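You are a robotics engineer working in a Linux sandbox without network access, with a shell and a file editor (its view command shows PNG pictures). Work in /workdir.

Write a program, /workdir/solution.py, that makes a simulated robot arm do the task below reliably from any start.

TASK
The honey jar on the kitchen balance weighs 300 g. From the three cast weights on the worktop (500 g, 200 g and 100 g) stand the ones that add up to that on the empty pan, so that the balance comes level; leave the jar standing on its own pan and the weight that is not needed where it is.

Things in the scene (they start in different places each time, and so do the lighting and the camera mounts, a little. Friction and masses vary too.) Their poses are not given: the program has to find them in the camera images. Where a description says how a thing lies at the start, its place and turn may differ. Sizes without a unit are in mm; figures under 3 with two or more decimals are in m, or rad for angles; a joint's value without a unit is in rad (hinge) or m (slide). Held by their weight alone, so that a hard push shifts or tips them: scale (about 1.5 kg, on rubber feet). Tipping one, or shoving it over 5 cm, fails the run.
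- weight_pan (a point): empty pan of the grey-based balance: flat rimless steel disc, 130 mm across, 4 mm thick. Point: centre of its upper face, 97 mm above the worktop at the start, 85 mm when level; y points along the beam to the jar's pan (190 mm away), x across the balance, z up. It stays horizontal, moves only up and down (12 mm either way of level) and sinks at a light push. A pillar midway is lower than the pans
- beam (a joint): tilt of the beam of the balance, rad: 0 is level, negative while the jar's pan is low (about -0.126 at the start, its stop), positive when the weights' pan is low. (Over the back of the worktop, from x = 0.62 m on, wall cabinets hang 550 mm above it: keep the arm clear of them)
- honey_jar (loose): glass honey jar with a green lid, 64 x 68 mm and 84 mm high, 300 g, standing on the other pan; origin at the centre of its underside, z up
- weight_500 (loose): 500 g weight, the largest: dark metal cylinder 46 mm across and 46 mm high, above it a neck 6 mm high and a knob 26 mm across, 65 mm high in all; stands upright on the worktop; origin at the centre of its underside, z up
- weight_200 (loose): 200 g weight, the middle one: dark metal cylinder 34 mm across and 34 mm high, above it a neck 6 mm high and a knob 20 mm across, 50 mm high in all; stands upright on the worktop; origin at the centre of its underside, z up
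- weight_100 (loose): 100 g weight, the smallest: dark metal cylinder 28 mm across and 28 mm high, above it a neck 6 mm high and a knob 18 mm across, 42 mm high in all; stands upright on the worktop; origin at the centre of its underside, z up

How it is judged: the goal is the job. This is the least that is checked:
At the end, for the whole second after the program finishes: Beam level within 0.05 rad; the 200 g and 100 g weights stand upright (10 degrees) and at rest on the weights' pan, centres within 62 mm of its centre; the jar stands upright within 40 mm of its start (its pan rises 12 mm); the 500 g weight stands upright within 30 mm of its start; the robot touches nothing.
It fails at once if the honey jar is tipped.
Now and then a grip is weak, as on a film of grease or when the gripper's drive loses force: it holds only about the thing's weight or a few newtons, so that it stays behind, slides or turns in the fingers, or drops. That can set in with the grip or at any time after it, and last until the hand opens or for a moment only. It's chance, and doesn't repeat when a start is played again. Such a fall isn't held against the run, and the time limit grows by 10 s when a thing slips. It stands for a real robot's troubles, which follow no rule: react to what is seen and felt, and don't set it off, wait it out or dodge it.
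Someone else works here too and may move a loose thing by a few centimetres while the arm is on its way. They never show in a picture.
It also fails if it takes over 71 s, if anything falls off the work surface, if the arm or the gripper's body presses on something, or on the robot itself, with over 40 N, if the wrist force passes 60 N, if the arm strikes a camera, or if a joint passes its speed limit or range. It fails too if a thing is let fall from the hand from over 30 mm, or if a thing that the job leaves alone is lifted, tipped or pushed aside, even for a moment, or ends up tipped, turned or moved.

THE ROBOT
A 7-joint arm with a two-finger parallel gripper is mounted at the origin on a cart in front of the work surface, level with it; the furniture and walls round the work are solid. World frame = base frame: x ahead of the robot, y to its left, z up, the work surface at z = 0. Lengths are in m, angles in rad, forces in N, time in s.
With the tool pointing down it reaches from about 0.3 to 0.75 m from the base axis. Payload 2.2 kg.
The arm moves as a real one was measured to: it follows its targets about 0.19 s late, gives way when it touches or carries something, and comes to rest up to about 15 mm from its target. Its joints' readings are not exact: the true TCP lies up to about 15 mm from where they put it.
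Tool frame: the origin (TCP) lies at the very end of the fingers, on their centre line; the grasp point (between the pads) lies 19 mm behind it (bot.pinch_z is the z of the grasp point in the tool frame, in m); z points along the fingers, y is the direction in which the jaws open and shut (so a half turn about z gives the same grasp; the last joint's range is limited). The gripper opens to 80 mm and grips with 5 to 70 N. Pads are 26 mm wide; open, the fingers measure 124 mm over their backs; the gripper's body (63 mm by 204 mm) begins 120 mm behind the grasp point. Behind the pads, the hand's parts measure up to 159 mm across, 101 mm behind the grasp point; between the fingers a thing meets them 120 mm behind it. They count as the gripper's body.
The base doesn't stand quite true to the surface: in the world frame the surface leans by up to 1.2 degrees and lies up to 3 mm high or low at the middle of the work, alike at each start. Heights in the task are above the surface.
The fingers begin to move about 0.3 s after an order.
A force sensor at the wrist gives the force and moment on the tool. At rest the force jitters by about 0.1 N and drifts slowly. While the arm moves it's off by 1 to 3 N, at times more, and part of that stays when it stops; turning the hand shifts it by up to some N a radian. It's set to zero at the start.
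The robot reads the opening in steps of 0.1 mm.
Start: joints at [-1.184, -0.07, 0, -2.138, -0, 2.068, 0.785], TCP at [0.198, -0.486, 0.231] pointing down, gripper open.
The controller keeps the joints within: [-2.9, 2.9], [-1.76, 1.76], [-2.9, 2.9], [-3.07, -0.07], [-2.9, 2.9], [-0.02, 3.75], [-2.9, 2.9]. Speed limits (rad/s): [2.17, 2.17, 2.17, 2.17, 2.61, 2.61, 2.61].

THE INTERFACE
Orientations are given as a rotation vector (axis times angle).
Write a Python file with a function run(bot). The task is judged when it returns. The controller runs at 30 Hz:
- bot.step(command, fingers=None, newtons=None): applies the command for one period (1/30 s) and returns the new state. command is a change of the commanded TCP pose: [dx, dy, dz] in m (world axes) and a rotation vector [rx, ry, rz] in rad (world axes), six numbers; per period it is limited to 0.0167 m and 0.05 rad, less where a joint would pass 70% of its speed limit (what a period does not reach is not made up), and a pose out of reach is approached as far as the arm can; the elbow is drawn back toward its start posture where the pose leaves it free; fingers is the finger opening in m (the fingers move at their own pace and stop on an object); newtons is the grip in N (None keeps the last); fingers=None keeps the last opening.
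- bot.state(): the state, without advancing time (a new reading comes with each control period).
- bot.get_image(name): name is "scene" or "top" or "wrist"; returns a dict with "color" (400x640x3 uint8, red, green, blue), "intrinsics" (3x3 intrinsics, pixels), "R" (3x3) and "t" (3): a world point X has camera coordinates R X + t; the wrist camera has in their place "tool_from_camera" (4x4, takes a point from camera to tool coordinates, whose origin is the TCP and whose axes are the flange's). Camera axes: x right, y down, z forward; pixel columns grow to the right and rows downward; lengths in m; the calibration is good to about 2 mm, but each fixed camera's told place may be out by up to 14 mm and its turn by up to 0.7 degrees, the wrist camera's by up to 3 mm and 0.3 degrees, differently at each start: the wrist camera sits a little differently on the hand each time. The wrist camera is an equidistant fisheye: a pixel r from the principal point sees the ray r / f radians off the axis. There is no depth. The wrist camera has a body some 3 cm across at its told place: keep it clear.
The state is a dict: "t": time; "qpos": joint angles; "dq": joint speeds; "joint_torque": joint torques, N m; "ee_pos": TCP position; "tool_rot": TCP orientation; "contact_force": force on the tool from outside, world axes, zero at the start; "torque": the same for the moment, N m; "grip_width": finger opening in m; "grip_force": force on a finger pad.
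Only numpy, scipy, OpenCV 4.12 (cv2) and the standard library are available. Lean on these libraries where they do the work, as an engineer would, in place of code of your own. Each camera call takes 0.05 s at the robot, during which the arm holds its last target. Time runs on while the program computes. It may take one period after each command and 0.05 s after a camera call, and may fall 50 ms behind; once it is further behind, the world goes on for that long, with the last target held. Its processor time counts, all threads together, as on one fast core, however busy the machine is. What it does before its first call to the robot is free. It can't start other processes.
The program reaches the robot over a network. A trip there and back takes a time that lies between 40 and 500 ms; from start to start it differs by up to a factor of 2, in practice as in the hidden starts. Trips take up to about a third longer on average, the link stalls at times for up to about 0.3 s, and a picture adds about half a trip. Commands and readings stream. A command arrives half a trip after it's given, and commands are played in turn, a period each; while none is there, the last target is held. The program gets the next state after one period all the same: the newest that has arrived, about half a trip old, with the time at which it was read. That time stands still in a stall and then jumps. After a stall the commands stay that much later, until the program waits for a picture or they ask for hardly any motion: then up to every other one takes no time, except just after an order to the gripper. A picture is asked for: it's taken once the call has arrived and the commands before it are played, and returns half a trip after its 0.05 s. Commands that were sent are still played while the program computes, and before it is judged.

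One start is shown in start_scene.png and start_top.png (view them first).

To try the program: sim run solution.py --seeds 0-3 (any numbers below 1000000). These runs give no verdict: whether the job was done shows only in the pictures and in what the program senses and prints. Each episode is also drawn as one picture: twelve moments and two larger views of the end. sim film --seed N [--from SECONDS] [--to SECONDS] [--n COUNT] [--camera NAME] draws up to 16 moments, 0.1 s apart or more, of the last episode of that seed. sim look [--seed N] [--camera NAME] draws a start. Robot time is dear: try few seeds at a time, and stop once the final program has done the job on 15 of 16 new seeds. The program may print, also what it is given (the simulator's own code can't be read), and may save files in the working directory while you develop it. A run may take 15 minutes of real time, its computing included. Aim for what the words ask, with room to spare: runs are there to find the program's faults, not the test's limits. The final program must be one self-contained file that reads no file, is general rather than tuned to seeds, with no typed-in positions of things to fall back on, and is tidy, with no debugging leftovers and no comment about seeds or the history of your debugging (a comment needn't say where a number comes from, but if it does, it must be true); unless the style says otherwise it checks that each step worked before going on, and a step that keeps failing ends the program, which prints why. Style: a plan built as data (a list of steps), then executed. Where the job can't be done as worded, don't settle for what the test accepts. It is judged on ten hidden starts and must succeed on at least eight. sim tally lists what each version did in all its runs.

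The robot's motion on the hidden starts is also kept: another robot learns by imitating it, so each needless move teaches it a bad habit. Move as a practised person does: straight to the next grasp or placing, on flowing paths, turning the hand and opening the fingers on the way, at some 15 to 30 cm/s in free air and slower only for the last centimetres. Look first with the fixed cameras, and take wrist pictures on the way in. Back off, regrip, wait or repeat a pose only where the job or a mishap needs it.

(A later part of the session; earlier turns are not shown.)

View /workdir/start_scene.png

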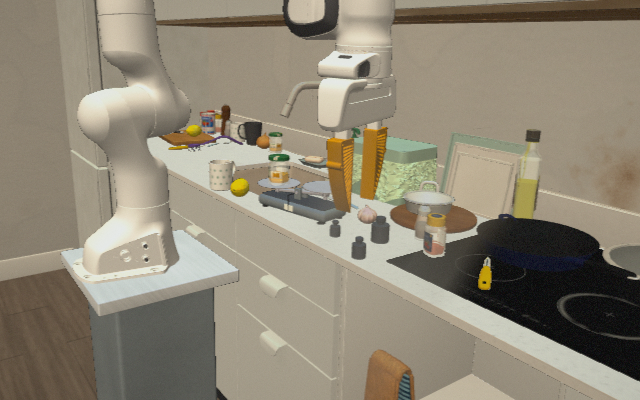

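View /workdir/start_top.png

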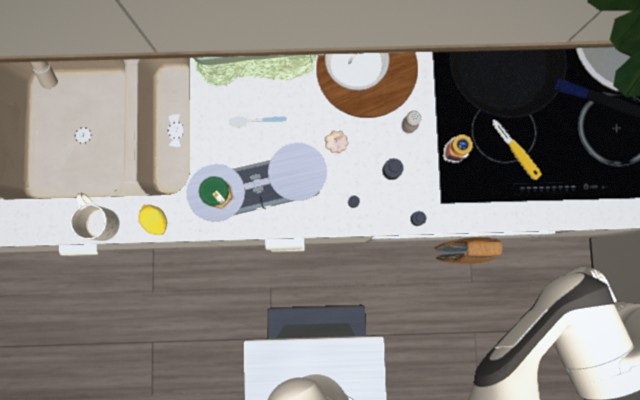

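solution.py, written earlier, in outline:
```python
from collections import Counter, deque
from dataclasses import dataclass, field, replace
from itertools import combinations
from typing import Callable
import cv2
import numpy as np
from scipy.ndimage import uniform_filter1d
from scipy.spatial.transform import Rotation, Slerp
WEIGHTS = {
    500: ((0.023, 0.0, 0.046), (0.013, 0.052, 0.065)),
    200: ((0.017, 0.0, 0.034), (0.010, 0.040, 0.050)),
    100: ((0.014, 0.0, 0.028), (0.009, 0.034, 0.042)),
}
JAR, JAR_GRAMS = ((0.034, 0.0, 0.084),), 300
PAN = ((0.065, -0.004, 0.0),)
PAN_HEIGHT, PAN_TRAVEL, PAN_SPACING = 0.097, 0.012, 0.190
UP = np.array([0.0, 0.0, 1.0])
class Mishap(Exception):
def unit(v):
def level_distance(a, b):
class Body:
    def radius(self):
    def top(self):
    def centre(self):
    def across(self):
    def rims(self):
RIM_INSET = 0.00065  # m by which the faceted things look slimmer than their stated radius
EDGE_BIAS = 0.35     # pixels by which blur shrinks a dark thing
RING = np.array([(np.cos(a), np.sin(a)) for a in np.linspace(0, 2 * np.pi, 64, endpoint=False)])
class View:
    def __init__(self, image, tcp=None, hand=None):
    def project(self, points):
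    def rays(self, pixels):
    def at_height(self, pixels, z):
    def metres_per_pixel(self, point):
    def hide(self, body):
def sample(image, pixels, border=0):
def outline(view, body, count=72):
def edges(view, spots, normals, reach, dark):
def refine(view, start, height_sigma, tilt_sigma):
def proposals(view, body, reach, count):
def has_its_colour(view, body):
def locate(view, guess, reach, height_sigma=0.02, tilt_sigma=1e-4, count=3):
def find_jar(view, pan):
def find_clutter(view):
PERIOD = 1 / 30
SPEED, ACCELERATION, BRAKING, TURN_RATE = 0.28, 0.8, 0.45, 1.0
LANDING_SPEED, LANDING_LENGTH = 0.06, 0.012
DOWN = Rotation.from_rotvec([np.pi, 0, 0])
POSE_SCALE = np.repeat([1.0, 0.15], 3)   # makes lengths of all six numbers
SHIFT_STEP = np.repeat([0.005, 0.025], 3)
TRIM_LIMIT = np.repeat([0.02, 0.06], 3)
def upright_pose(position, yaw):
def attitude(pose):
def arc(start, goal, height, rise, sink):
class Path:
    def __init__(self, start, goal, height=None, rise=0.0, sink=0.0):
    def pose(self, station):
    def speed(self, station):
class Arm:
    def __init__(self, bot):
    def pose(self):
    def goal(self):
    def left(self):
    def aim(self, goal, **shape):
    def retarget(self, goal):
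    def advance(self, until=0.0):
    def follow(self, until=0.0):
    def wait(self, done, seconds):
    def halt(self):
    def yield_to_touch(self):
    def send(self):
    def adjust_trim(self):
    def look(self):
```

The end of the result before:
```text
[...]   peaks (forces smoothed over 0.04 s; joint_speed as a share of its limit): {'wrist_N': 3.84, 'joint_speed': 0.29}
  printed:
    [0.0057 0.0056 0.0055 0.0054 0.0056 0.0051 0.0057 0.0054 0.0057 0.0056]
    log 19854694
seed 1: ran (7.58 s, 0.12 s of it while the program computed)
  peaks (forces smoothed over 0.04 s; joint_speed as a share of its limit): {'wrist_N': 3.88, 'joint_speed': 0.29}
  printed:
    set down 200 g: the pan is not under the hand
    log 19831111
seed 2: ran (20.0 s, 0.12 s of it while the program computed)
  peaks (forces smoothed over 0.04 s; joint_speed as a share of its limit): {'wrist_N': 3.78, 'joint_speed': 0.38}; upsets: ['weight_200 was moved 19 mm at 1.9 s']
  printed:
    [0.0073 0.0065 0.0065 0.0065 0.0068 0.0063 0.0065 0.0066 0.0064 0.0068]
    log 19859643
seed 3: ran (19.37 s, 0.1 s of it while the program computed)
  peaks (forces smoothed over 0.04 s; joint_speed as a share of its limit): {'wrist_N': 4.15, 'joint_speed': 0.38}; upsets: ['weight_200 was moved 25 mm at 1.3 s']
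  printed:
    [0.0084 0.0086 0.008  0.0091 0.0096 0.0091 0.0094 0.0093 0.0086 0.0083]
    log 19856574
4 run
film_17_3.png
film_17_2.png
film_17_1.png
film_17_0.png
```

```bash
cd /workdir; cat > dev/show.py <<'E'
import pickle,sys
sys.path.insert(0,'.')
from solution import *
np.set_printoptions(precision=1,suppress=True,linewidth=200)
def load(n): return pickle.load(open(f'data/r_{n}.pkl','rb'))
def views(R): return {i:View(R['pics'][i][3],t,Rotation.from_rotvec(r)) for i,t,r in R['views']}
nm=lambda s:'pan' if s==PAN else [k for k,v in WEIGHTS.items() if v==s][0]
if __name__=='__main__':
    L=[]
    for n in sys.argv[1:]:
        n,_,rng=n.partition(':');a,b=map(int,rng.split('-')) if rng else (0,8)
        R=load(n);print(n)
        for i,v in views(R).items():
            if not a<=i<=b: continue
            im=(R['pics'][i][3]['color'][:,:,::-1]*1.25).clip(0,255).astype(np.uint8)
            print(i,'t',R['pics'][i][1:3],'tcp',v.tcp*1e3,np.degrees((v.hand*DOWN.inv()).as_rotvec()))
            for k,s,gp,ga,r in R['fits']:
                if k!=i:continue
                B=Body(s,*r) if r else Body(s,gp,ga)
                print('     ',nm(s),gp*1e3,'->',r and (r[0]*1e3,np.round(r[1]*10,1),round(float(r[2]),2)))
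                for u in outline(v,B)[0]: cv2.circle(im,tuple(u.round().astype(int)),0,(0,255,0) if r else (0,0,255),-1)
            cv2.putText(im,f'{n[-3:]}:{i} t={R["pics"][i][1]:.1f}',(5,20),0,.6,(0,255,255),2);L.append(im[:,50:590])
    L+=[L[0]*0]*(-len(L)%3)
    cv2.imwrite('dev/z.png',np.vstack([np.hstack(L[i:i+3]) for i in range(0,len(L),3)]))
E
cat > dev/trace.py <<'E'
import sys;sys.path.insert(0,'dev')
from show import *
R=load(sys.argv[1]);a,b,k=(float(x) for x in sys.argv[2:5]);L=R['log']
for i in range(1,len(L),int(k)):
    tg,tr,op,s=L[i];p=L[i-1][3]
    if a<=s['t']<=b: print('%.2f'%s['t'],'%-22s'%(s['ee_pos']*1e3),'err %-20s'%((s['ee_pos']-tg[:3])*1e3),'trim %-17s'%(tr[:3]*1e3),'v %3.0f'%(np.linalg.norm(s['ee_pos']-p['ee_pos'])/max(s['t']-p['t'],1e-3)*1e3),'F %-17s'%s['contact_force'],op and round(op,3),round(s['grip_width']*1e3,1),round(s['grip_force'],1))
E
python3 dev/show.py 19854694 19831111; python3 dev/trace.py 19854694 0 14 3
```

View /workdir/dev/z.png

View /workdir/pics/film_17_0.png

```text
19854694
1 t (1.3917, 1.5167) tcp [ 352.1 -333.5  153.8] [ -0.5   0.2 -39.3]
      500 [ 428.4 -146.7    0.1] -> (array([ 417.7, -156. ,    1.1]), array([ 0., -0., 10.]), 0.98)
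      200 [ 449.2 -242.     0. ] -> (array([ 440.9, -251.3,    4. ]), array([ 0., -0., 10.]), 1.0)
      100 [ 512.7 -186.8    0. ] -> (array([ 504.1, -192.2,   -2.1]), array([-0., -0., 10.]), 0.91)
2 t (1.9833, 2.1167) tcp [ 417.3 -264.6  104.3] [  0.2  -0.9 -22.9]
      500 [ 417.7 -156.     1.1] -> (array([ 420.3, -155.5,    1. ]), array([ 0., -0., 10.]), 0.93)
      200 [ 440.9 -251.3    4. ] -> (array([ 444.3, -251.2,    6.5]), array([ 0., -0., 10.]), 1.0)
      100 [ 504.1 -192.2   -2.1] -> (array([ 505.8, -194.1,    2.9]), array([-0., -0., 10.]), 0.99)
3 t (4.5833, 4.7083) tcp [463.4 -80.1 138.5] [-0.2 -0.   1.5]
      pan [443.5  12.9  98.1] -> (array([444.2,  15.4,  95.2]), array([ 0.,  0., 10.]), 0.98)
4 t (6.8417, 6.9667) tcp [477.2  24.1 112.4] [ 0.1 -0.7 14.7]
      200 [469.2  22.7  89.2] -> (array([465.2,  21.7,  99.8]), array([ 0.,  0., 10.]), 0.7)
      500 [ 420.3 -155.5    1. ] -> None
      100 [ 505.8 -194.1    2.9] -> (array([ 516.3, -202.1,   -0.3]), array([-0., -0., 10.]), 0.78)
5 t (8.2667, 8.3917) tcp [ 507.9 -191.5  115.5] [0.  1.  9.1]
      500 [ 420.3 -155.5    1. ] -> None
      100 [ 516.3 -202.1   -0.3] -> (array([ 508.4, -196.2,    4.3]), array([-0., -0., 10.]), 0.89)
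6 t (10.6917, 10.8167) tcp [463.5 -82.5 138.4] [ 0.5 -0.1 14. ]
      200 [465.2  21.7  99.8] -> (array([463.3,  19.2,  99.3]), array([ 0.,  0., 10.]), 0.94)
      pan [444.2  15.4  95.2] -> (array([444.9,  13.1,  96.9]), array([ 0.,  0., 10.]), 0.91)
7 t (12.95, 13.075) tcp [422.4   5.  112.9] [ 0.4 -0.5 18.2]
      100 [414.    2.8  84.9] -> (array([412.2,   2.5,  93.2]), array([ 0.,  0., 10.]), 0.66)
      500 [ 420.3 -155.5    1. ] -> (array([ 430.9, -158.5,    2. ]), array([ 0., -0., 10.]), 0.98)
8 t (13.7417, 13.875) tcp [418.7   4.5 180.5] [ 0.3 -0.4 18.3]
      pan [444.9  13.1  96.9] -> (array([448.6,  13. ,  91.2]), array([ 0.,  0., 10.]), 0.97)
19831111
1 t (1.7833, 1.9167) tcp [ 422.4 -244.5  145.5] [ -0.3  -0.8 -74. ]
      500 [ 430.9 -119.1    0.1] -> (array([ 442.9, -143.3,   -1.5]), array([ 0., -0., 10.]), 0.9)
      200 [ 527.8 -150.     0. ] -> (array([ 542.6, -173.6,    0.6]), array([-0., -0., 10.]), 1.0)
      100 [ 413.  -249.8    0. ] -> (array([ 428.5, -278.5,   15.2]), array([ 0., -0., 10.]), 1.0)
2 t (2.4167, 2.5417) tcp [ 514.1 -189.3   99.3] [  0.2  -0.6 -75.2]
      500 [ 442.9 -143.3   -1.5] -> (array([ 443.6, -145.4,    0.3]), array([ 0., -0., 10.]), 0.73)
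      200 [ 542.6 -173.6    0.6] -> (array([ 542.5, -177.6,    7.6]), array([-0., -0., 10.]), 1.0)
      100 [ 428.5 -278.5   15.2] -> (array([ 428.4, -279.3,    6.3]), array([ 0.,  0., 10.]), 0.78)
3 t (4.8417, 4.9667) tcp [547.8 -88.3 139.5] [ -0.1  -0.4 -45.1]
      pan [513.4   1.4  97.5] -> None
4 t (6.1333, 6.2583) tcp [539.2 -43.  141.4] [ -0.1  -0.1 -30.8]
0.29 [ 197.8 -485.8  229.7] err [-1.8 -1.8  0.9]     trim [0. 0. 0.]        v   2 F [ 0.1 -0.2 -0.1]  0.06 80.5 0.0
0.39 [ 197.9 -485.8  229.7] err [-9.  -8.7  4.5]     trim [0. 0. 0.]        v   0 F [-0. -0.  0.]     0.06 80.5 0.0
0.49 [ 198.2 -485.1  229.2] err [-21.3 -20.3  10.2]  trim [ 0. -0.  0.]     v  19 F [-0.5 -0.3  0.3]  0.06 80.5 0.0
0.59 [ 201.6 -480.9  226.4] err [-35.7 -33.3  16.2]  trim [ 0.1 -0.1  0.2]  v  87 F [-2.  -0.5 -0.1]  0.06 80.1 0.0
0.69 [ 211.3 -472.1  220.3] err [-44.8 -42.9  19.5]  trim [ 0.3 -0.1  0.5]  v 175 F [-2.3 -0.4  0.5]  0.06 72.8 0.0
0.79 [ 228.4 -458.9  211.3] err [-46.7 -48.   19.9]  trim [0.4 0.3 1. ]     v 260 F [-1.5 -0.3 -0.5]  0.06 63.4 0.0
0.89 [ 249.4 -441.4  200.9] err [-44.6 -48.9  18.9]  trim [0.2 1.  1.7]     v 302 F [-0.8 -1.1 -1.3]  0.06 60.5 0.0
0.99 [ 270.8 -421.9  191. ] err [-42.2 -47.7  18.4]  trim [-0.1  1.8  2.4]  v 304 F [-0.2  0.4 -0.7]  0.06 60.0 0.0
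1.09 [ 290.9 -401.7  181.9] err [-41.  -45.9  18.7]  trim [-0.6  2.5  3. ]  v 295 F [-0.3  0.1 -0. ]  0.06 60.0 0.0
1.19 [ 309.7 -381.7  173.4] err [-41.  -44.1  20.1]  trim [-1.2  2.9  3.5]  v 284 F [ 0.2  0.  -0.2]  0.06 60.0 0.0
1.29 [ 327.7 -361.9  165.1] err [-41.6 -42.5  22.2]  trim [-1.6  2.9  3.7]  v 277 F [-1.3 -0.5 -0.1]  0.06 60.0 0.0
1.39 [ 344.6 -342.4  157.3] err [-42.3 -40.   25.1]  trim [-1.9  2.7  3.8]  v 266 F [-0.3  1.  -0.6]  0.06 60.0 0.0
1.62 [ 377.6 -302.4  140.8] err [-22.8 -12.5  18.7]  trim [-1.5  1.7  3.1]  v 183 F [ 0.5  2.3 -0. ]  0.06 60.0 0.0
1.72 [ 383.8 -294.8  136.3] err [-31.5 -18.9  26.9]  trim [-0.9  0.5  2.3]  v  85 F [-0.4  1.1 -0.1]  0.06 60.0 0.0
1.82 [ 390.9 -289.9  131.1] err [-37.9 -27.   35.9]  trim [-0.4 -0.7  1.6]  v 119 F [-1.4 -0.6  0.1]  0.06 60.0 0.0
1.92 [ 402.3 -280.5  121.5] err [-35.7 -26.5  41.3]  trim [ 0.  -1.8  1. ]  v 205 F [-0.2 -0.7  1.1]  0.06 60.0 0.0
2.15 [ 429.2 -250.6   86.2] err [-12.3   0.6  17.3]  trim [ 0.7 -2.8  0.7]  v 228 F [-0.4  1.6 -1.3]  0.06 60.0 0.0
2.25 [ 432.9 -245.8   75.1] err [-10.3   5.4  23.8]  trim [ 1.9 -3.9  0.7]  v  94 F [-0.1  0.8 -0.6]  0.06 60.0 0.0
2.35 [ 435.1 -246.6   69.1] err [-8.9  4.6 32.1]     trim [ 3.  -4.9  0.9]  v  66 F [-0.5 -0.1  0.1]  0.06 60.0 0.0
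2.45 [ 437.5 -248.9   60.8] err [-6.8  2.4 33.8]     trim [ 4.  -5.5  1. ]  v 104 F [-0.7  0.5  0.5]  0.06 60.0 0.0
2.55 [ 438.9 -250.4   48.5] err [-5.4  0.9 26.1]     trim [ 4.8 -5.7  1. ]  v 131 F [-0.7 -0.1  0. ]  0.06 60.0 0.0
2.65 [ 439.8 -250.7   35.6] err [-4.5  0.5 19. ]     trim [ 5.6 -5.8  1.1]  v 125 F [-0.4 -0.1 -0.5]  0.0 60.0 0.0
2.75 [ 440.9 -250.6   25.7] err [-3.5  0.6 11.2]     trim [ 6.3 -6.   1.1]  v  86 F [-0.4  0.5 -1.1]  0.0 60.0 0.0
2.85 [ 442.4 -250.7   19.4] err [-2.   0.5  4.9]     trim [ 6.7 -6.1  1.1]  v  56 F [-0.5 -0.6 -0.3]  0.0 60.0 0.0
2.95 [ 443.7 -250.9   16. ] err [-0.6  0.3  1.5]     trim [ 6.9 -6.1  1.1]  v  28 F [-0.3  0.1 -0.2]  0.0 57.9 0.0
3.05 [ 445.  -251.1   15.2] err [0.7 0.1 0.7]        trim [ 6.8 -6.2  1.1]  v  12 F [-0.4 -0.1 -0.2]  0.0 49.2 0.0
3.15 [ 446.  -251.5   15.6] err [ 1.7 -0.3  1.1]     trim [ 6.6 -6.1  0.9]  v  12 F [-0.1  0.8 -0.7]  0.0 39.3 0.6
3.25 [ 446.5 -251.5   15.7] err [ 2.2 -0.2  1.2]     trim [ 6.2 -6.1  0.7]  v   1 F [-0.9  0.4  1. ]  0.0 31.4 25.0
3.35 [ 446.6 -251.5   15.7] err [ 2.3 -0.3 -5.1]     trim [ 5.8 -6.   0.5]  v   1 F [-1.1  0.5  2.1]  0.0 31.4 25.0
3.45 [ 446.7 -251.7   15.7] err [  2.4  -0.4 -19.4]  trim [ 5.4 -6.   0.4]  v   3 F [-1.1  0.4  0.6]  0.0 31.4 25.0
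3.55 [ 447.  -252.2   16.1] err [  2.7  -1.  -41.4]  trim [ 4.9 -5.8  0.4]  v  10 F [-0.8  0.  -2.8]  0.0 31.4 24.9
3.65 [ 448.9 -254.1   20. ] err [  4.4  -5.1 -63.9]  trim [ 4.2 -5.4  0.4]  v  73 F [-1.   0.  -4.1]  0.0 31.4 24.9
3.75 [ 450.1 -256.9   32.6] err [  4.8 -17.1 -72.2]  trim [ 3.2 -4.6  0.4]  v 163 F [-0.7 -0.  -4.4]  0.0 31.4 24.9
3.85 [ 451.2 -258.6   54.9] err [  4.4 -34.7 -66.4]  trim [ 2.1 -3.4  0.4]  v 248 F [ 0.2 -1.2 -2.5]  0.0 31.4 24.9
3.95 [ 452.6 -254.9   81. ] err [  3.8 -54.4 -52.7]  trim [ 0.9 -2.3  0.4]  v 268 F [-0.5 -0.9 -2.1]  0.0 31.4 24.9
4.05 [ 454.9 -243.1  104.9] err [  3.7 -69.5 -36.2]  trim [-0.3 -1.7  0.2]  v 271 F [-0.6 -1.9 -0.8]  0.0 31.4 24.9
4.15 [ 458.3 -221.8  122.9] err [  4.6 -75.8 -21.9]  trim [-1.5 -1.4  0.2]  v 291 F [-0.2 -2.6 -1.2]  0.0 31.4 24.9
4.25 [ 461.2 -193.2  133.7] err [  5.1 -75.1 -12.4]  trim [-2.7 -1.3  0.5]  v 314 F [-0.4 -1.7 -0.2]  0.0 31.4 24.9
4.35 [ 462.7 -161.9  138.5] err [  4.2 -71.7  -7.3]  trim [-3.9 -1.3  1.2]  v 317 F [-0.3 -1.  -2.5]  0.0 31.4 24.9
4.45 [ 463.2 -131.3  139.6] err [  2.2 -68.9  -4.9]  trim [-5.1 -1.3  2.2]  v 303 F [-0.1  0.8 -2.8]  0.0 31.4 24.9
4.55 [ 463.3 -102.3  139.1] err [ -0.2 -67.3  -2.6]  trim [-6.3 -1.4  3.4]  v 286 F [ 0.2  1.  -3. ]  0.0 31.4 24.9
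4.78 [463.2 -43.1 137.1]    err [ -2.2 -27.3  -0.4]  trim [-6.7 -1.3  4.5]  v 213 F [-1.3  1.3 -1.9]  0.0 31.4 24.9
4.88 [462.3 -30.8 136.7]    err [ -5.1 -35.2   6.2]  trim [-6.5 -1.4  5.4]  v  84 F [-0.9 -0.2 -2. ]  0.0 31.4 24.9
4.97 [461.4 -23.1 135.7]    err [ -7.3 -40.8  13.8]  trim [-6.  -1.3  6.1]  v  92 F [-0.7 -2.1 -2. ]  0.0 31.4 24.9
5.08 [459.7 -10.1 133.6]    err [ -9.5 -32.7  21.3]  trim [-5.1 -1.3  6.6]  v 152 F [-1.  -1.7 -2.7]  0.0 31.4 24.9
5.17 [458.9   5.4 129.7]    err [-10.3 -17.3  23.8]  trim [-3.9 -1.4  6.8]  v 158 F [-1.3 -1.1 -2.1]  0.0 31.4 24.9
5.28 [458.9  16.5 122.9]    err [-10.2  -6.2  22.9]  trim [-2.7 -1.5  6.8]  v 115 F [-1.   0.2 -2. ]  0.0 31.4 24.9
5.38 [459.2  21.1 115.2]    err [-10.   -1.6  16.7]  trim [-1.5 -1.5  6.9]  v  82 F [-1.1  0.5 -1.9]  0.0 31.4 24.9
5.47 [460.2  21.8 108.6]    err [-8.9 -1.  10.1]     trim [-0.3 -1.3  7. ]  v  55 F [-1.7 -0.2  0.8]  0.0 31.4 25.0
5.58 [461.5  20.8 105.5]    err [-7.7 -1.9  7. ]     trim [ 0.9 -1.1  6.9]  v  27 F [-1.3 -0.2  0.2]  0.0 31.4 25.0
5.67 [462.4  20.3 104.8]    err [-6.8 -2.4  6.3]     trim [ 2.1 -0.6  6. ]  v   9 F [-1.  -0.4  0.4]  0.0 31.4 25.0
5.78 [463.1  20.5 105. ]    err [-6.1 -2.2  6.6]     trim [ 3.3 -0.2  4.8]  v   8 F [-1.3 -0.8  0.9]  0.0 31.4 25.0
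5.88 [463.9  21.1 105.3]    err [-5.2 -1.6  6.9]     trim [4.2 0.1 3.6]     v  12 F [-1.1 -0.9  0.8]  0.0 31.4 25.0
5.97 [464.7  21.8 105.3]    err [-4.5 -0.9  6.9]     trim [5.1 0.3 2.4]     v  10 F [-1.1 -0.9  1. ]  0.0 31.4 25.0
6.08 [465.2  22.3 104.7]    err [-3.9 -0.4  6.2]     trim [5.8 0.4 1.3]     v  11 F [-1.3 -0.4  0.8]  0.06 31.4 25.0
6.17 [465.7  22.6 103.5]    err [-3.5 -0.1  5. ]     trim [6.5 0.4 0.3]     v  13 F [-1.4 -0.6  1.1]  0.06 31.4 25.0
6.28 [466.1  22.8 102.2]    err [-3.1  0.1  3.8]     trim [ 7.1  0.4 -0.4]  v  13 F [-1.6 -0.6  0.8]  0.06 31.4 25.0
6.38 [466.6  23.1 101. ]    err [-2.6  0.3  2.5]     trim [ 7.6  0.4 -1. ]  v  13 F [-1.  -0.3  0.5]  0.06 31.9 12.6
6.47 [467.5  23.5  99.9]    err [-1.7  0.8  0.2]     trim [ 7.9  0.3 -1.3]  v  16 F [-1.1 -0.1  0.3]  0.06 39.1 0.0
6.58 [468.3  23.8  98.7]    err [ -0.9   1.1 -10. ]  trim [ 8.1  0.1 -1.4]  v  14 F [-1.1 -0.4 -0.1]  0.06 48.7 0.0
6.67 [469.7  24.5  99.1]    err [  0.6   1.8 -26.6]  trim [ 8.1 -0.2 -1.4]  v  21 F [-0.9 -0.1 -0.2]  0.06 57.7 0.0
6.78 [473.3  24.7 101.8]    err [  4.2   2.  -43.9]  trim [ 7.6 -0.5 -1.4]  v  62 F [-1.3 -0.5 -1. ]  0.06 59.8 0.0
7.00 [480.2  23.1 128.7]    err [ 10.9   0.9 -31. ]  trim [ 6.5 -0.8 -1.4]  v 145 F [-0.6 -0.4  0.4]  0.054 60.0 0.0
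7.10 [482.1  22.3 143.3]    err [ 11.4   7.3 -27.6]  trim [ 5.3 -0.7 -1.4]  v 125 F [-0.3  0.   1.6]  0.054 60.0 0.0
7.20 [481.1  21.5 152.1]    err [  7.1  21.8 -27.3]  trim [ 4.1 -0.6 -1.2]  v  81 F [-1.1  0.4 -0.1]  0.054 60.0 0.0
7.30 [479.8  17.5 159.7]    err [  0.7  42.2 -25.8]  trim [ 2.9 -0.1 -0.9]  v  97 F [-1.3  0.5 -0.6]  0.054 60.0 0.0
7.40 [480.5   7.4 168.1]    err [ -4.3  59.4 -20.5]  trim [1.7 0.5 0.1]     v 152 F [-1.4  1.3  0.9]  0.054 55.9 0.0
7.50 [483.5 -10.5 176.2]    err [ -7.1  68.8 -13.5]  trim [0.5 0.5 1.3]     v 225 F [-0.8  1.3  0.2]  0.054 54.2 0.0
7.60 [486.6 -36.  183.6]    err [-9.7 70.7 -5.3]     trim [-0.6  0.5  2.1]  v 283 F [-0.8  0.6 -0.5]  0.054 54.0 0.0
7.70 [489.6 -64.8 189.2]    err [-12.3  68.8   5.5]  trim [-1.1  0.3  2.3]  v 297 F [-1.2  0.4 -0.5]  0.054 54.0 0.0
7.80 [493.  -93.5 191.6]    err [-14.1  64.6  19.7]  trim [-1.1  0.2  2.1]  v 287 F [-0.7  0.3  0.9]  0.054 54.0 0.0
7.90 [ 496.7 -120.8  189.6] err [-14.4  56.3  35.2]  trim [-0.8  0.3  1.6]  v 271 F [-0.8  0.5  1.8]  0.054 54.0 0.0
8.00 [ 498.5 -145.   181.6] err [-15.4  45.6  50.7]  trim [-0.   0.5  1.2]  v 251 F [-1.8 -1.2  1. ]  0.054 54.0 0.0
8.10 [ 500.5 -165.5  167.2] err [-15.   33.   63.1]  trim [1.2 0.9 1.2]     v 256 F [-0.9 -1.   1.7]  0.054 54.0 0.0
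8.20 [ 504.2 -181.4  146. ] err [-12.   20.3  68.4]  trim [2.4 0.9 1.4]     v 277 F [-1.8 -0.6  1.3]  0.054 54.0 0.0
8.43 [ 510.3 -196.8   84.7] err [-4.6  4.3 19.2]     trim [3.5 0.4 1.6]     v 283 F [-0.7 -1.3 -1. ]  0.054 54.0 0.0
8.53 [ 510.1 -197.5   67. ] err [-0.8  0.6 16.9]     trim [ 4.6 -0.4  1.8]  v 133 F [-1.3  0.1 -2.4]  0.054 54.0 0.0
8.62 [ 511.1 -198.1   60. ] err [ 1.9 -1.4 24.3]     trim [ 5.2 -0.8  1.8]  v  53 F [-0.9 -1.2 -0.7]  0.054 54.0 0.0
8.72 [ 512.7 -198.9   54.8] err [ 4.1 -2.6 29.2]     trim [ 5.2 -0.9  1.8]  v  63 F [ 0.1 -0.3  1.2]  0.054 54.0 0.0
8.82 [ 512.5 -199.1   45.7] err [ 4.1 -2.9 25.4]     trim [ 4.8 -0.7  1.8]  v 104 F [-0.8 -0.1 -0.7]  0.054 54.0 0.0
8.93 [ 511.2 -198.7   34.5] err [ 2.8 -2.6 20.1]     trim [ 4.4 -0.3  1.9]  v 114 F [-1.5 -0.5  0.3]  0.0 54.0 0.0
9.03 [ 510.  -198.2   24.7] err [ 1.6 -2.1 12.4]     trim [4.1 0.  1.9]     v  88 F [-1.1 -0.6  0.1]  0.0 54.0 0.0
9.12 [ 509.5 -198.    17.9] err [ 1.1 -1.8  5.6]     trim [3.9 0.3 1.9]     v  59 F [-0.7 -0.3  0.1]  0.0 54.0 0.0
9.22 [ 509.3 -197.8   14.1] err [ 0.9 -1.7  1.7]     trim [3.7 0.6 1.9]     v  27 F [-1.2 -0.5 -0.6]  0.0 51.9 0.0
9.32 [ 509.5 -197.9   13.2] err [ 1.  -1.7  0.8]     trim [3.6 1.  1.9]     v   4 F [-0.9 -0.1  0.3]  0.0 43.2 0.0
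9.43 [ 510.  -197.9   13.1] err [ 1.6 -1.7  0.8]     trim [3.3 1.3 1.7]     v   5 F [-0.9 -0.2  0.3]  0.0 33.3 0.0
9.53 [ 510.4 -197.9   13. ] err [ 2.  -1.7  0.6]     trim [3.  1.6 1.6]     v   5 F [-1.3 -0.   1.6]  0.0 25.2 25.0
9.62 [ 510.7 -197.9   13. ] err [ 2.3 -1.8 -5.7]     trim [2.6 1.9 1.5]     v   3 F [-1.2 -0.1  2.4]  0.0 25.2 25.0
9.72 [ 511. -198.   13.]    err [  2.6  -1.8 -20. ]  trim [2.1 2.2 1.5]     v   3 F [-1.4 -0.5  0.6]  0.0 25.2 25.0
9.82 [ 511.4 -198.1   13.8] err [  3.   -2.  -41.5]  trim [1.6 2.6 1.5]     v  16 F [-0.7 -0.4 -1.8]  0.0 25.2 25.0
9.93 [ 514.  -199.    19.3] err [  6.5  -4.7 -63.4]  trim [0.8 3.  1.4]     v  86 F [-0.7 -0.2 -2.9]  0.0 25.2 25.0
10.03 [ 515.5 -199.1   33.4] err [ 11.6 -12.9 -71.7]  trim [-0.4  3.6  1.4]  v 172 F [-0.9  0.9 -4.2]  0.0 25.2 25.0
10.12 [ 515.1 -197.2   56.6] err [ 17.6 -24.8 -65.1]  trim [-1.6  3.9  1.5]  v 260 F [-0.4 -0.2 -2.8]  0.0 25.2 25.0
10.22 [ 514.2 -191.9   84.3] err [ 25.9 -39.6 -49.4]  trim [-2.8  3.7  1.5]  v 288 F [-2.  -0.2 -0.2]  0.0 25.2 25.0
10.32 [ 510.9 -181.5  109.2] err [ 33.9 -53.7 -31.5]  trim [-4.   3.2  1.4]  v 263 F [ 0.6 -1.7  0.1]  0.0 25.2 25.0
10.43 [ 503.3 -164.4  126.5] err [ 37.9 -62.  -16.6]  trim [-5.2  2.8  1.3]  v 259 F [-0.1 -1.4  0.5]  0.0 25.2 25.0
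10.53 [ 492.6 -140.7  135.9] err [ 38.9 -63.8  -7. ]  trim [-6.4  2.2  1.3]  v 289 F [-0.5 -1.6  0.8]  0.0 25.2 25.0
10.62 [ 480.  -113.3  139.3] err [ 37.9 -61.8  -1.7]  trim [-7.6  1.5  1.7]  v 308 F [ 0.6 -1.5 -0.1]  0.0 25.2 25.0
10.85 [446.6 -53.8 136.2]    err [ 15.2 -24.5  -0.7]  trim [-8.5  1.1  2.4]  v 300 F [-1.9  0.  -2.1]  0.0 25.2 25.0
10.95 [434.6 -37.4 134.8]    err [ 12.5 -24.8   4.3]  trim [-8.7  1.1  3.2]  v 155 F [-0.8  1.  -1.3]  0.0 25.2 25.0
11.05 [426.6 -30.2 134. ]    err [ 10.3 -28.8  13.7]  trim [-8.2  1.5  3.7]  v 106 F [ 0.3 -0.7 -0.4]  0.0 25.2 25.0
11.15 [418.5 -21.2 130.8]    err [  4.4 -23.9  21.6]  trim [-7.2  2.2  4. ]  v 135 F [-1.6 -0.9 -0.9]  0.0 25.2 25.0
11.25 [412.2 -10.1 124. ]    err [ -1.8 -12.9  22.2]  trim [-6.1  3.   4.3]  v 147 F [-1.1  0.4 -0.1]  0.0 25.2 25.0
11.35 [407.4  -1.8 115. ]    err [-6.5 -4.7 19.2]     trim [-4.9  3.7  4.4]  v 116 F [-1.7  0.3 -1.1]  0.0 25.2 25.0
11.45 [404.3   1.5 107.7]    err [-9.6 -1.4 14.1]     trim [-3.7  4.   4.3]  v  70 F [-1.3 -1.3  0.1]  0.0 25.2 25.0
11.55 [404.2   1.9 103. ]    err [-9.7 -1.   9.4]     trim [-2.5  4.2  4.3]  v  43 F [-1.3 -0.4 -0.4]  0.0 25.2 25.0
11.65 [404.8   2.   99.8]    err [-9.2 -0.9  6.2]     trim [-1.3  4.4  4.3]  v  27 F [-1.  -0.4  0.1]  0.0 25.2 25.0
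11.75 [405.6   2.2  98.2]    err [-8.4 -0.7  4.6]     trim [-0.1  4.5  3.8]  v  14 F [-0.8 -1.  -0.2]  0.0 25.2 25.0
11.85 [406.    2.6  97.6]    err [-7.9 -0.3  4. ]     trim [1.1 4.6 3.1]     v   8 F [-1.  -0.7 -0.1]  0.0 25.2 25.0
11.95 [406.4   3.   97.4]    err [-7.5  0.2  3.8]     trim [2.3 4.6 2.4]     v   5 F [-0.4 -0.6 -0.3]  0.0 25.2 25.0
12.05 [406.9   3.4  97.1]    err [-7.   0.6  3.6]     trim [3.5 4.5 1.7]     v   7 F [-1.1 -0.5 -0.4]  0.0 25.2 25.0
12.15 [407.6   3.7  96.7]    err [-6.4  0.9  3.2]     trim [4.7 4.3 1.1]     v  10 F [-0.7 -0.6 -0.1]  0.054 25.2 25.0
12.25 [408.5   3.9  96.2]    err [-5.4  1.1  2.6]     trim [5.7 4.1 0.6]     v  12 F [-1.1 -0.1  0.1]  0.054 25.2 25.0
12.35 [409.7   4.1  95.6]    err [-4.3  1.3  2. ]     trim [6.6 3.9 0.2]     v  14 F [-1.  -0.1  0.1]  0.054 25.2 25.0
12.45 [410.9   4.3  95. ]    err [-3.1  1.5  1.5]     trim [ 7.2  3.7 -0.1]  v  13 F [-1.5 -0.3  0.3]  0.054 27.5 1.1
12.55 [412.2   4.5  94.5]    err [-1.8  1.7 -0.2]     trim [ 7.6  3.4 -0.3]  v  14 F [-0.8 -0.1  0.2]  0.054 36.0 0.0
12.65 [413.3   4.6  94.1]    err [-0.7  1.8 -9.7]     trim [ 7.8  3.1 -0.4]  v  10 F [-0.7 -0.2  0.1]  0.054 45.9 0.0
12.75 [414.6   4.8  94.4]    err [  0.6   1.9 -26.4]  trim [ 7.8  2.7 -0.4]  v  21 F [-1.5 -0.4 -0.2]  0.054 52.8 0.0
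12.85 [418.2   4.9  97.2]    err [  4.3   2.  -44.7]  trim [ 7.2  2.4 -0.4]  v  59 F [-1.3 -0.4 -0.7]  0.054 53.9 0.0
12.95 [421.3   5.  105.3]    err [  7.3   2.2 -51.6]  trim [ 6.1  2.  -0.4]  v 109 F [-0.9 -1.  -1. ]  0.054 54.0 0.0
13.18 [426.3   4.9 143.2]    err [ 12.4   2.  -26.3]  trim [ 4.9  1.6 -0.4]  v 154 F [-0.4 -0.3  1.9]  0.054 54.0 0.0
13.28 [425.9   4.8 153.2]    err [ 12.   2. -24.]     trim [ 3.7  1.2 -0.4]  v  82 F [-1.2 -0.2 -0.5]  0.054 54.0 0.0
13.38 [423.4   4.9 160.1]    err [  9.4   2.1 -23. ]  trim [ 2.5  0.9 -0.3]  v  74 F [-1.   0.2 -0.5]  0.054 54.0 0.0
13.47 [421.7   5.  167. ]    err [  7.7   2.2 -19.9]  trim [ 1.3  0.5 -0.4]  v  69 F [-1.4 -0.1  0.3]  0.054 54.0 0.0
13.57 [420.5   5.1 173.5]    err [  6.6   2.3 -13.4]  trim [ 0.1  0.1 -0.3]  v  63 F [-0.8 -0.6 -0.3]  0.054 54.0 0.0
13.68 [419.8   5.  178.5]    err [ 5.8  2.1 -8.4]     trim [-1.  -0.3 -0.3]  v  42 F [-0.7 -0.3  0.5]  0.054 54.0 0.0
13.91 [417.6   4.  181. ]    err [ 3.7  1.2 -5.9]     trim [-1.8 -0.6  0.3]  v  11 F [-1.  -0.3  0.2]  0.054 54.0 0.0
```

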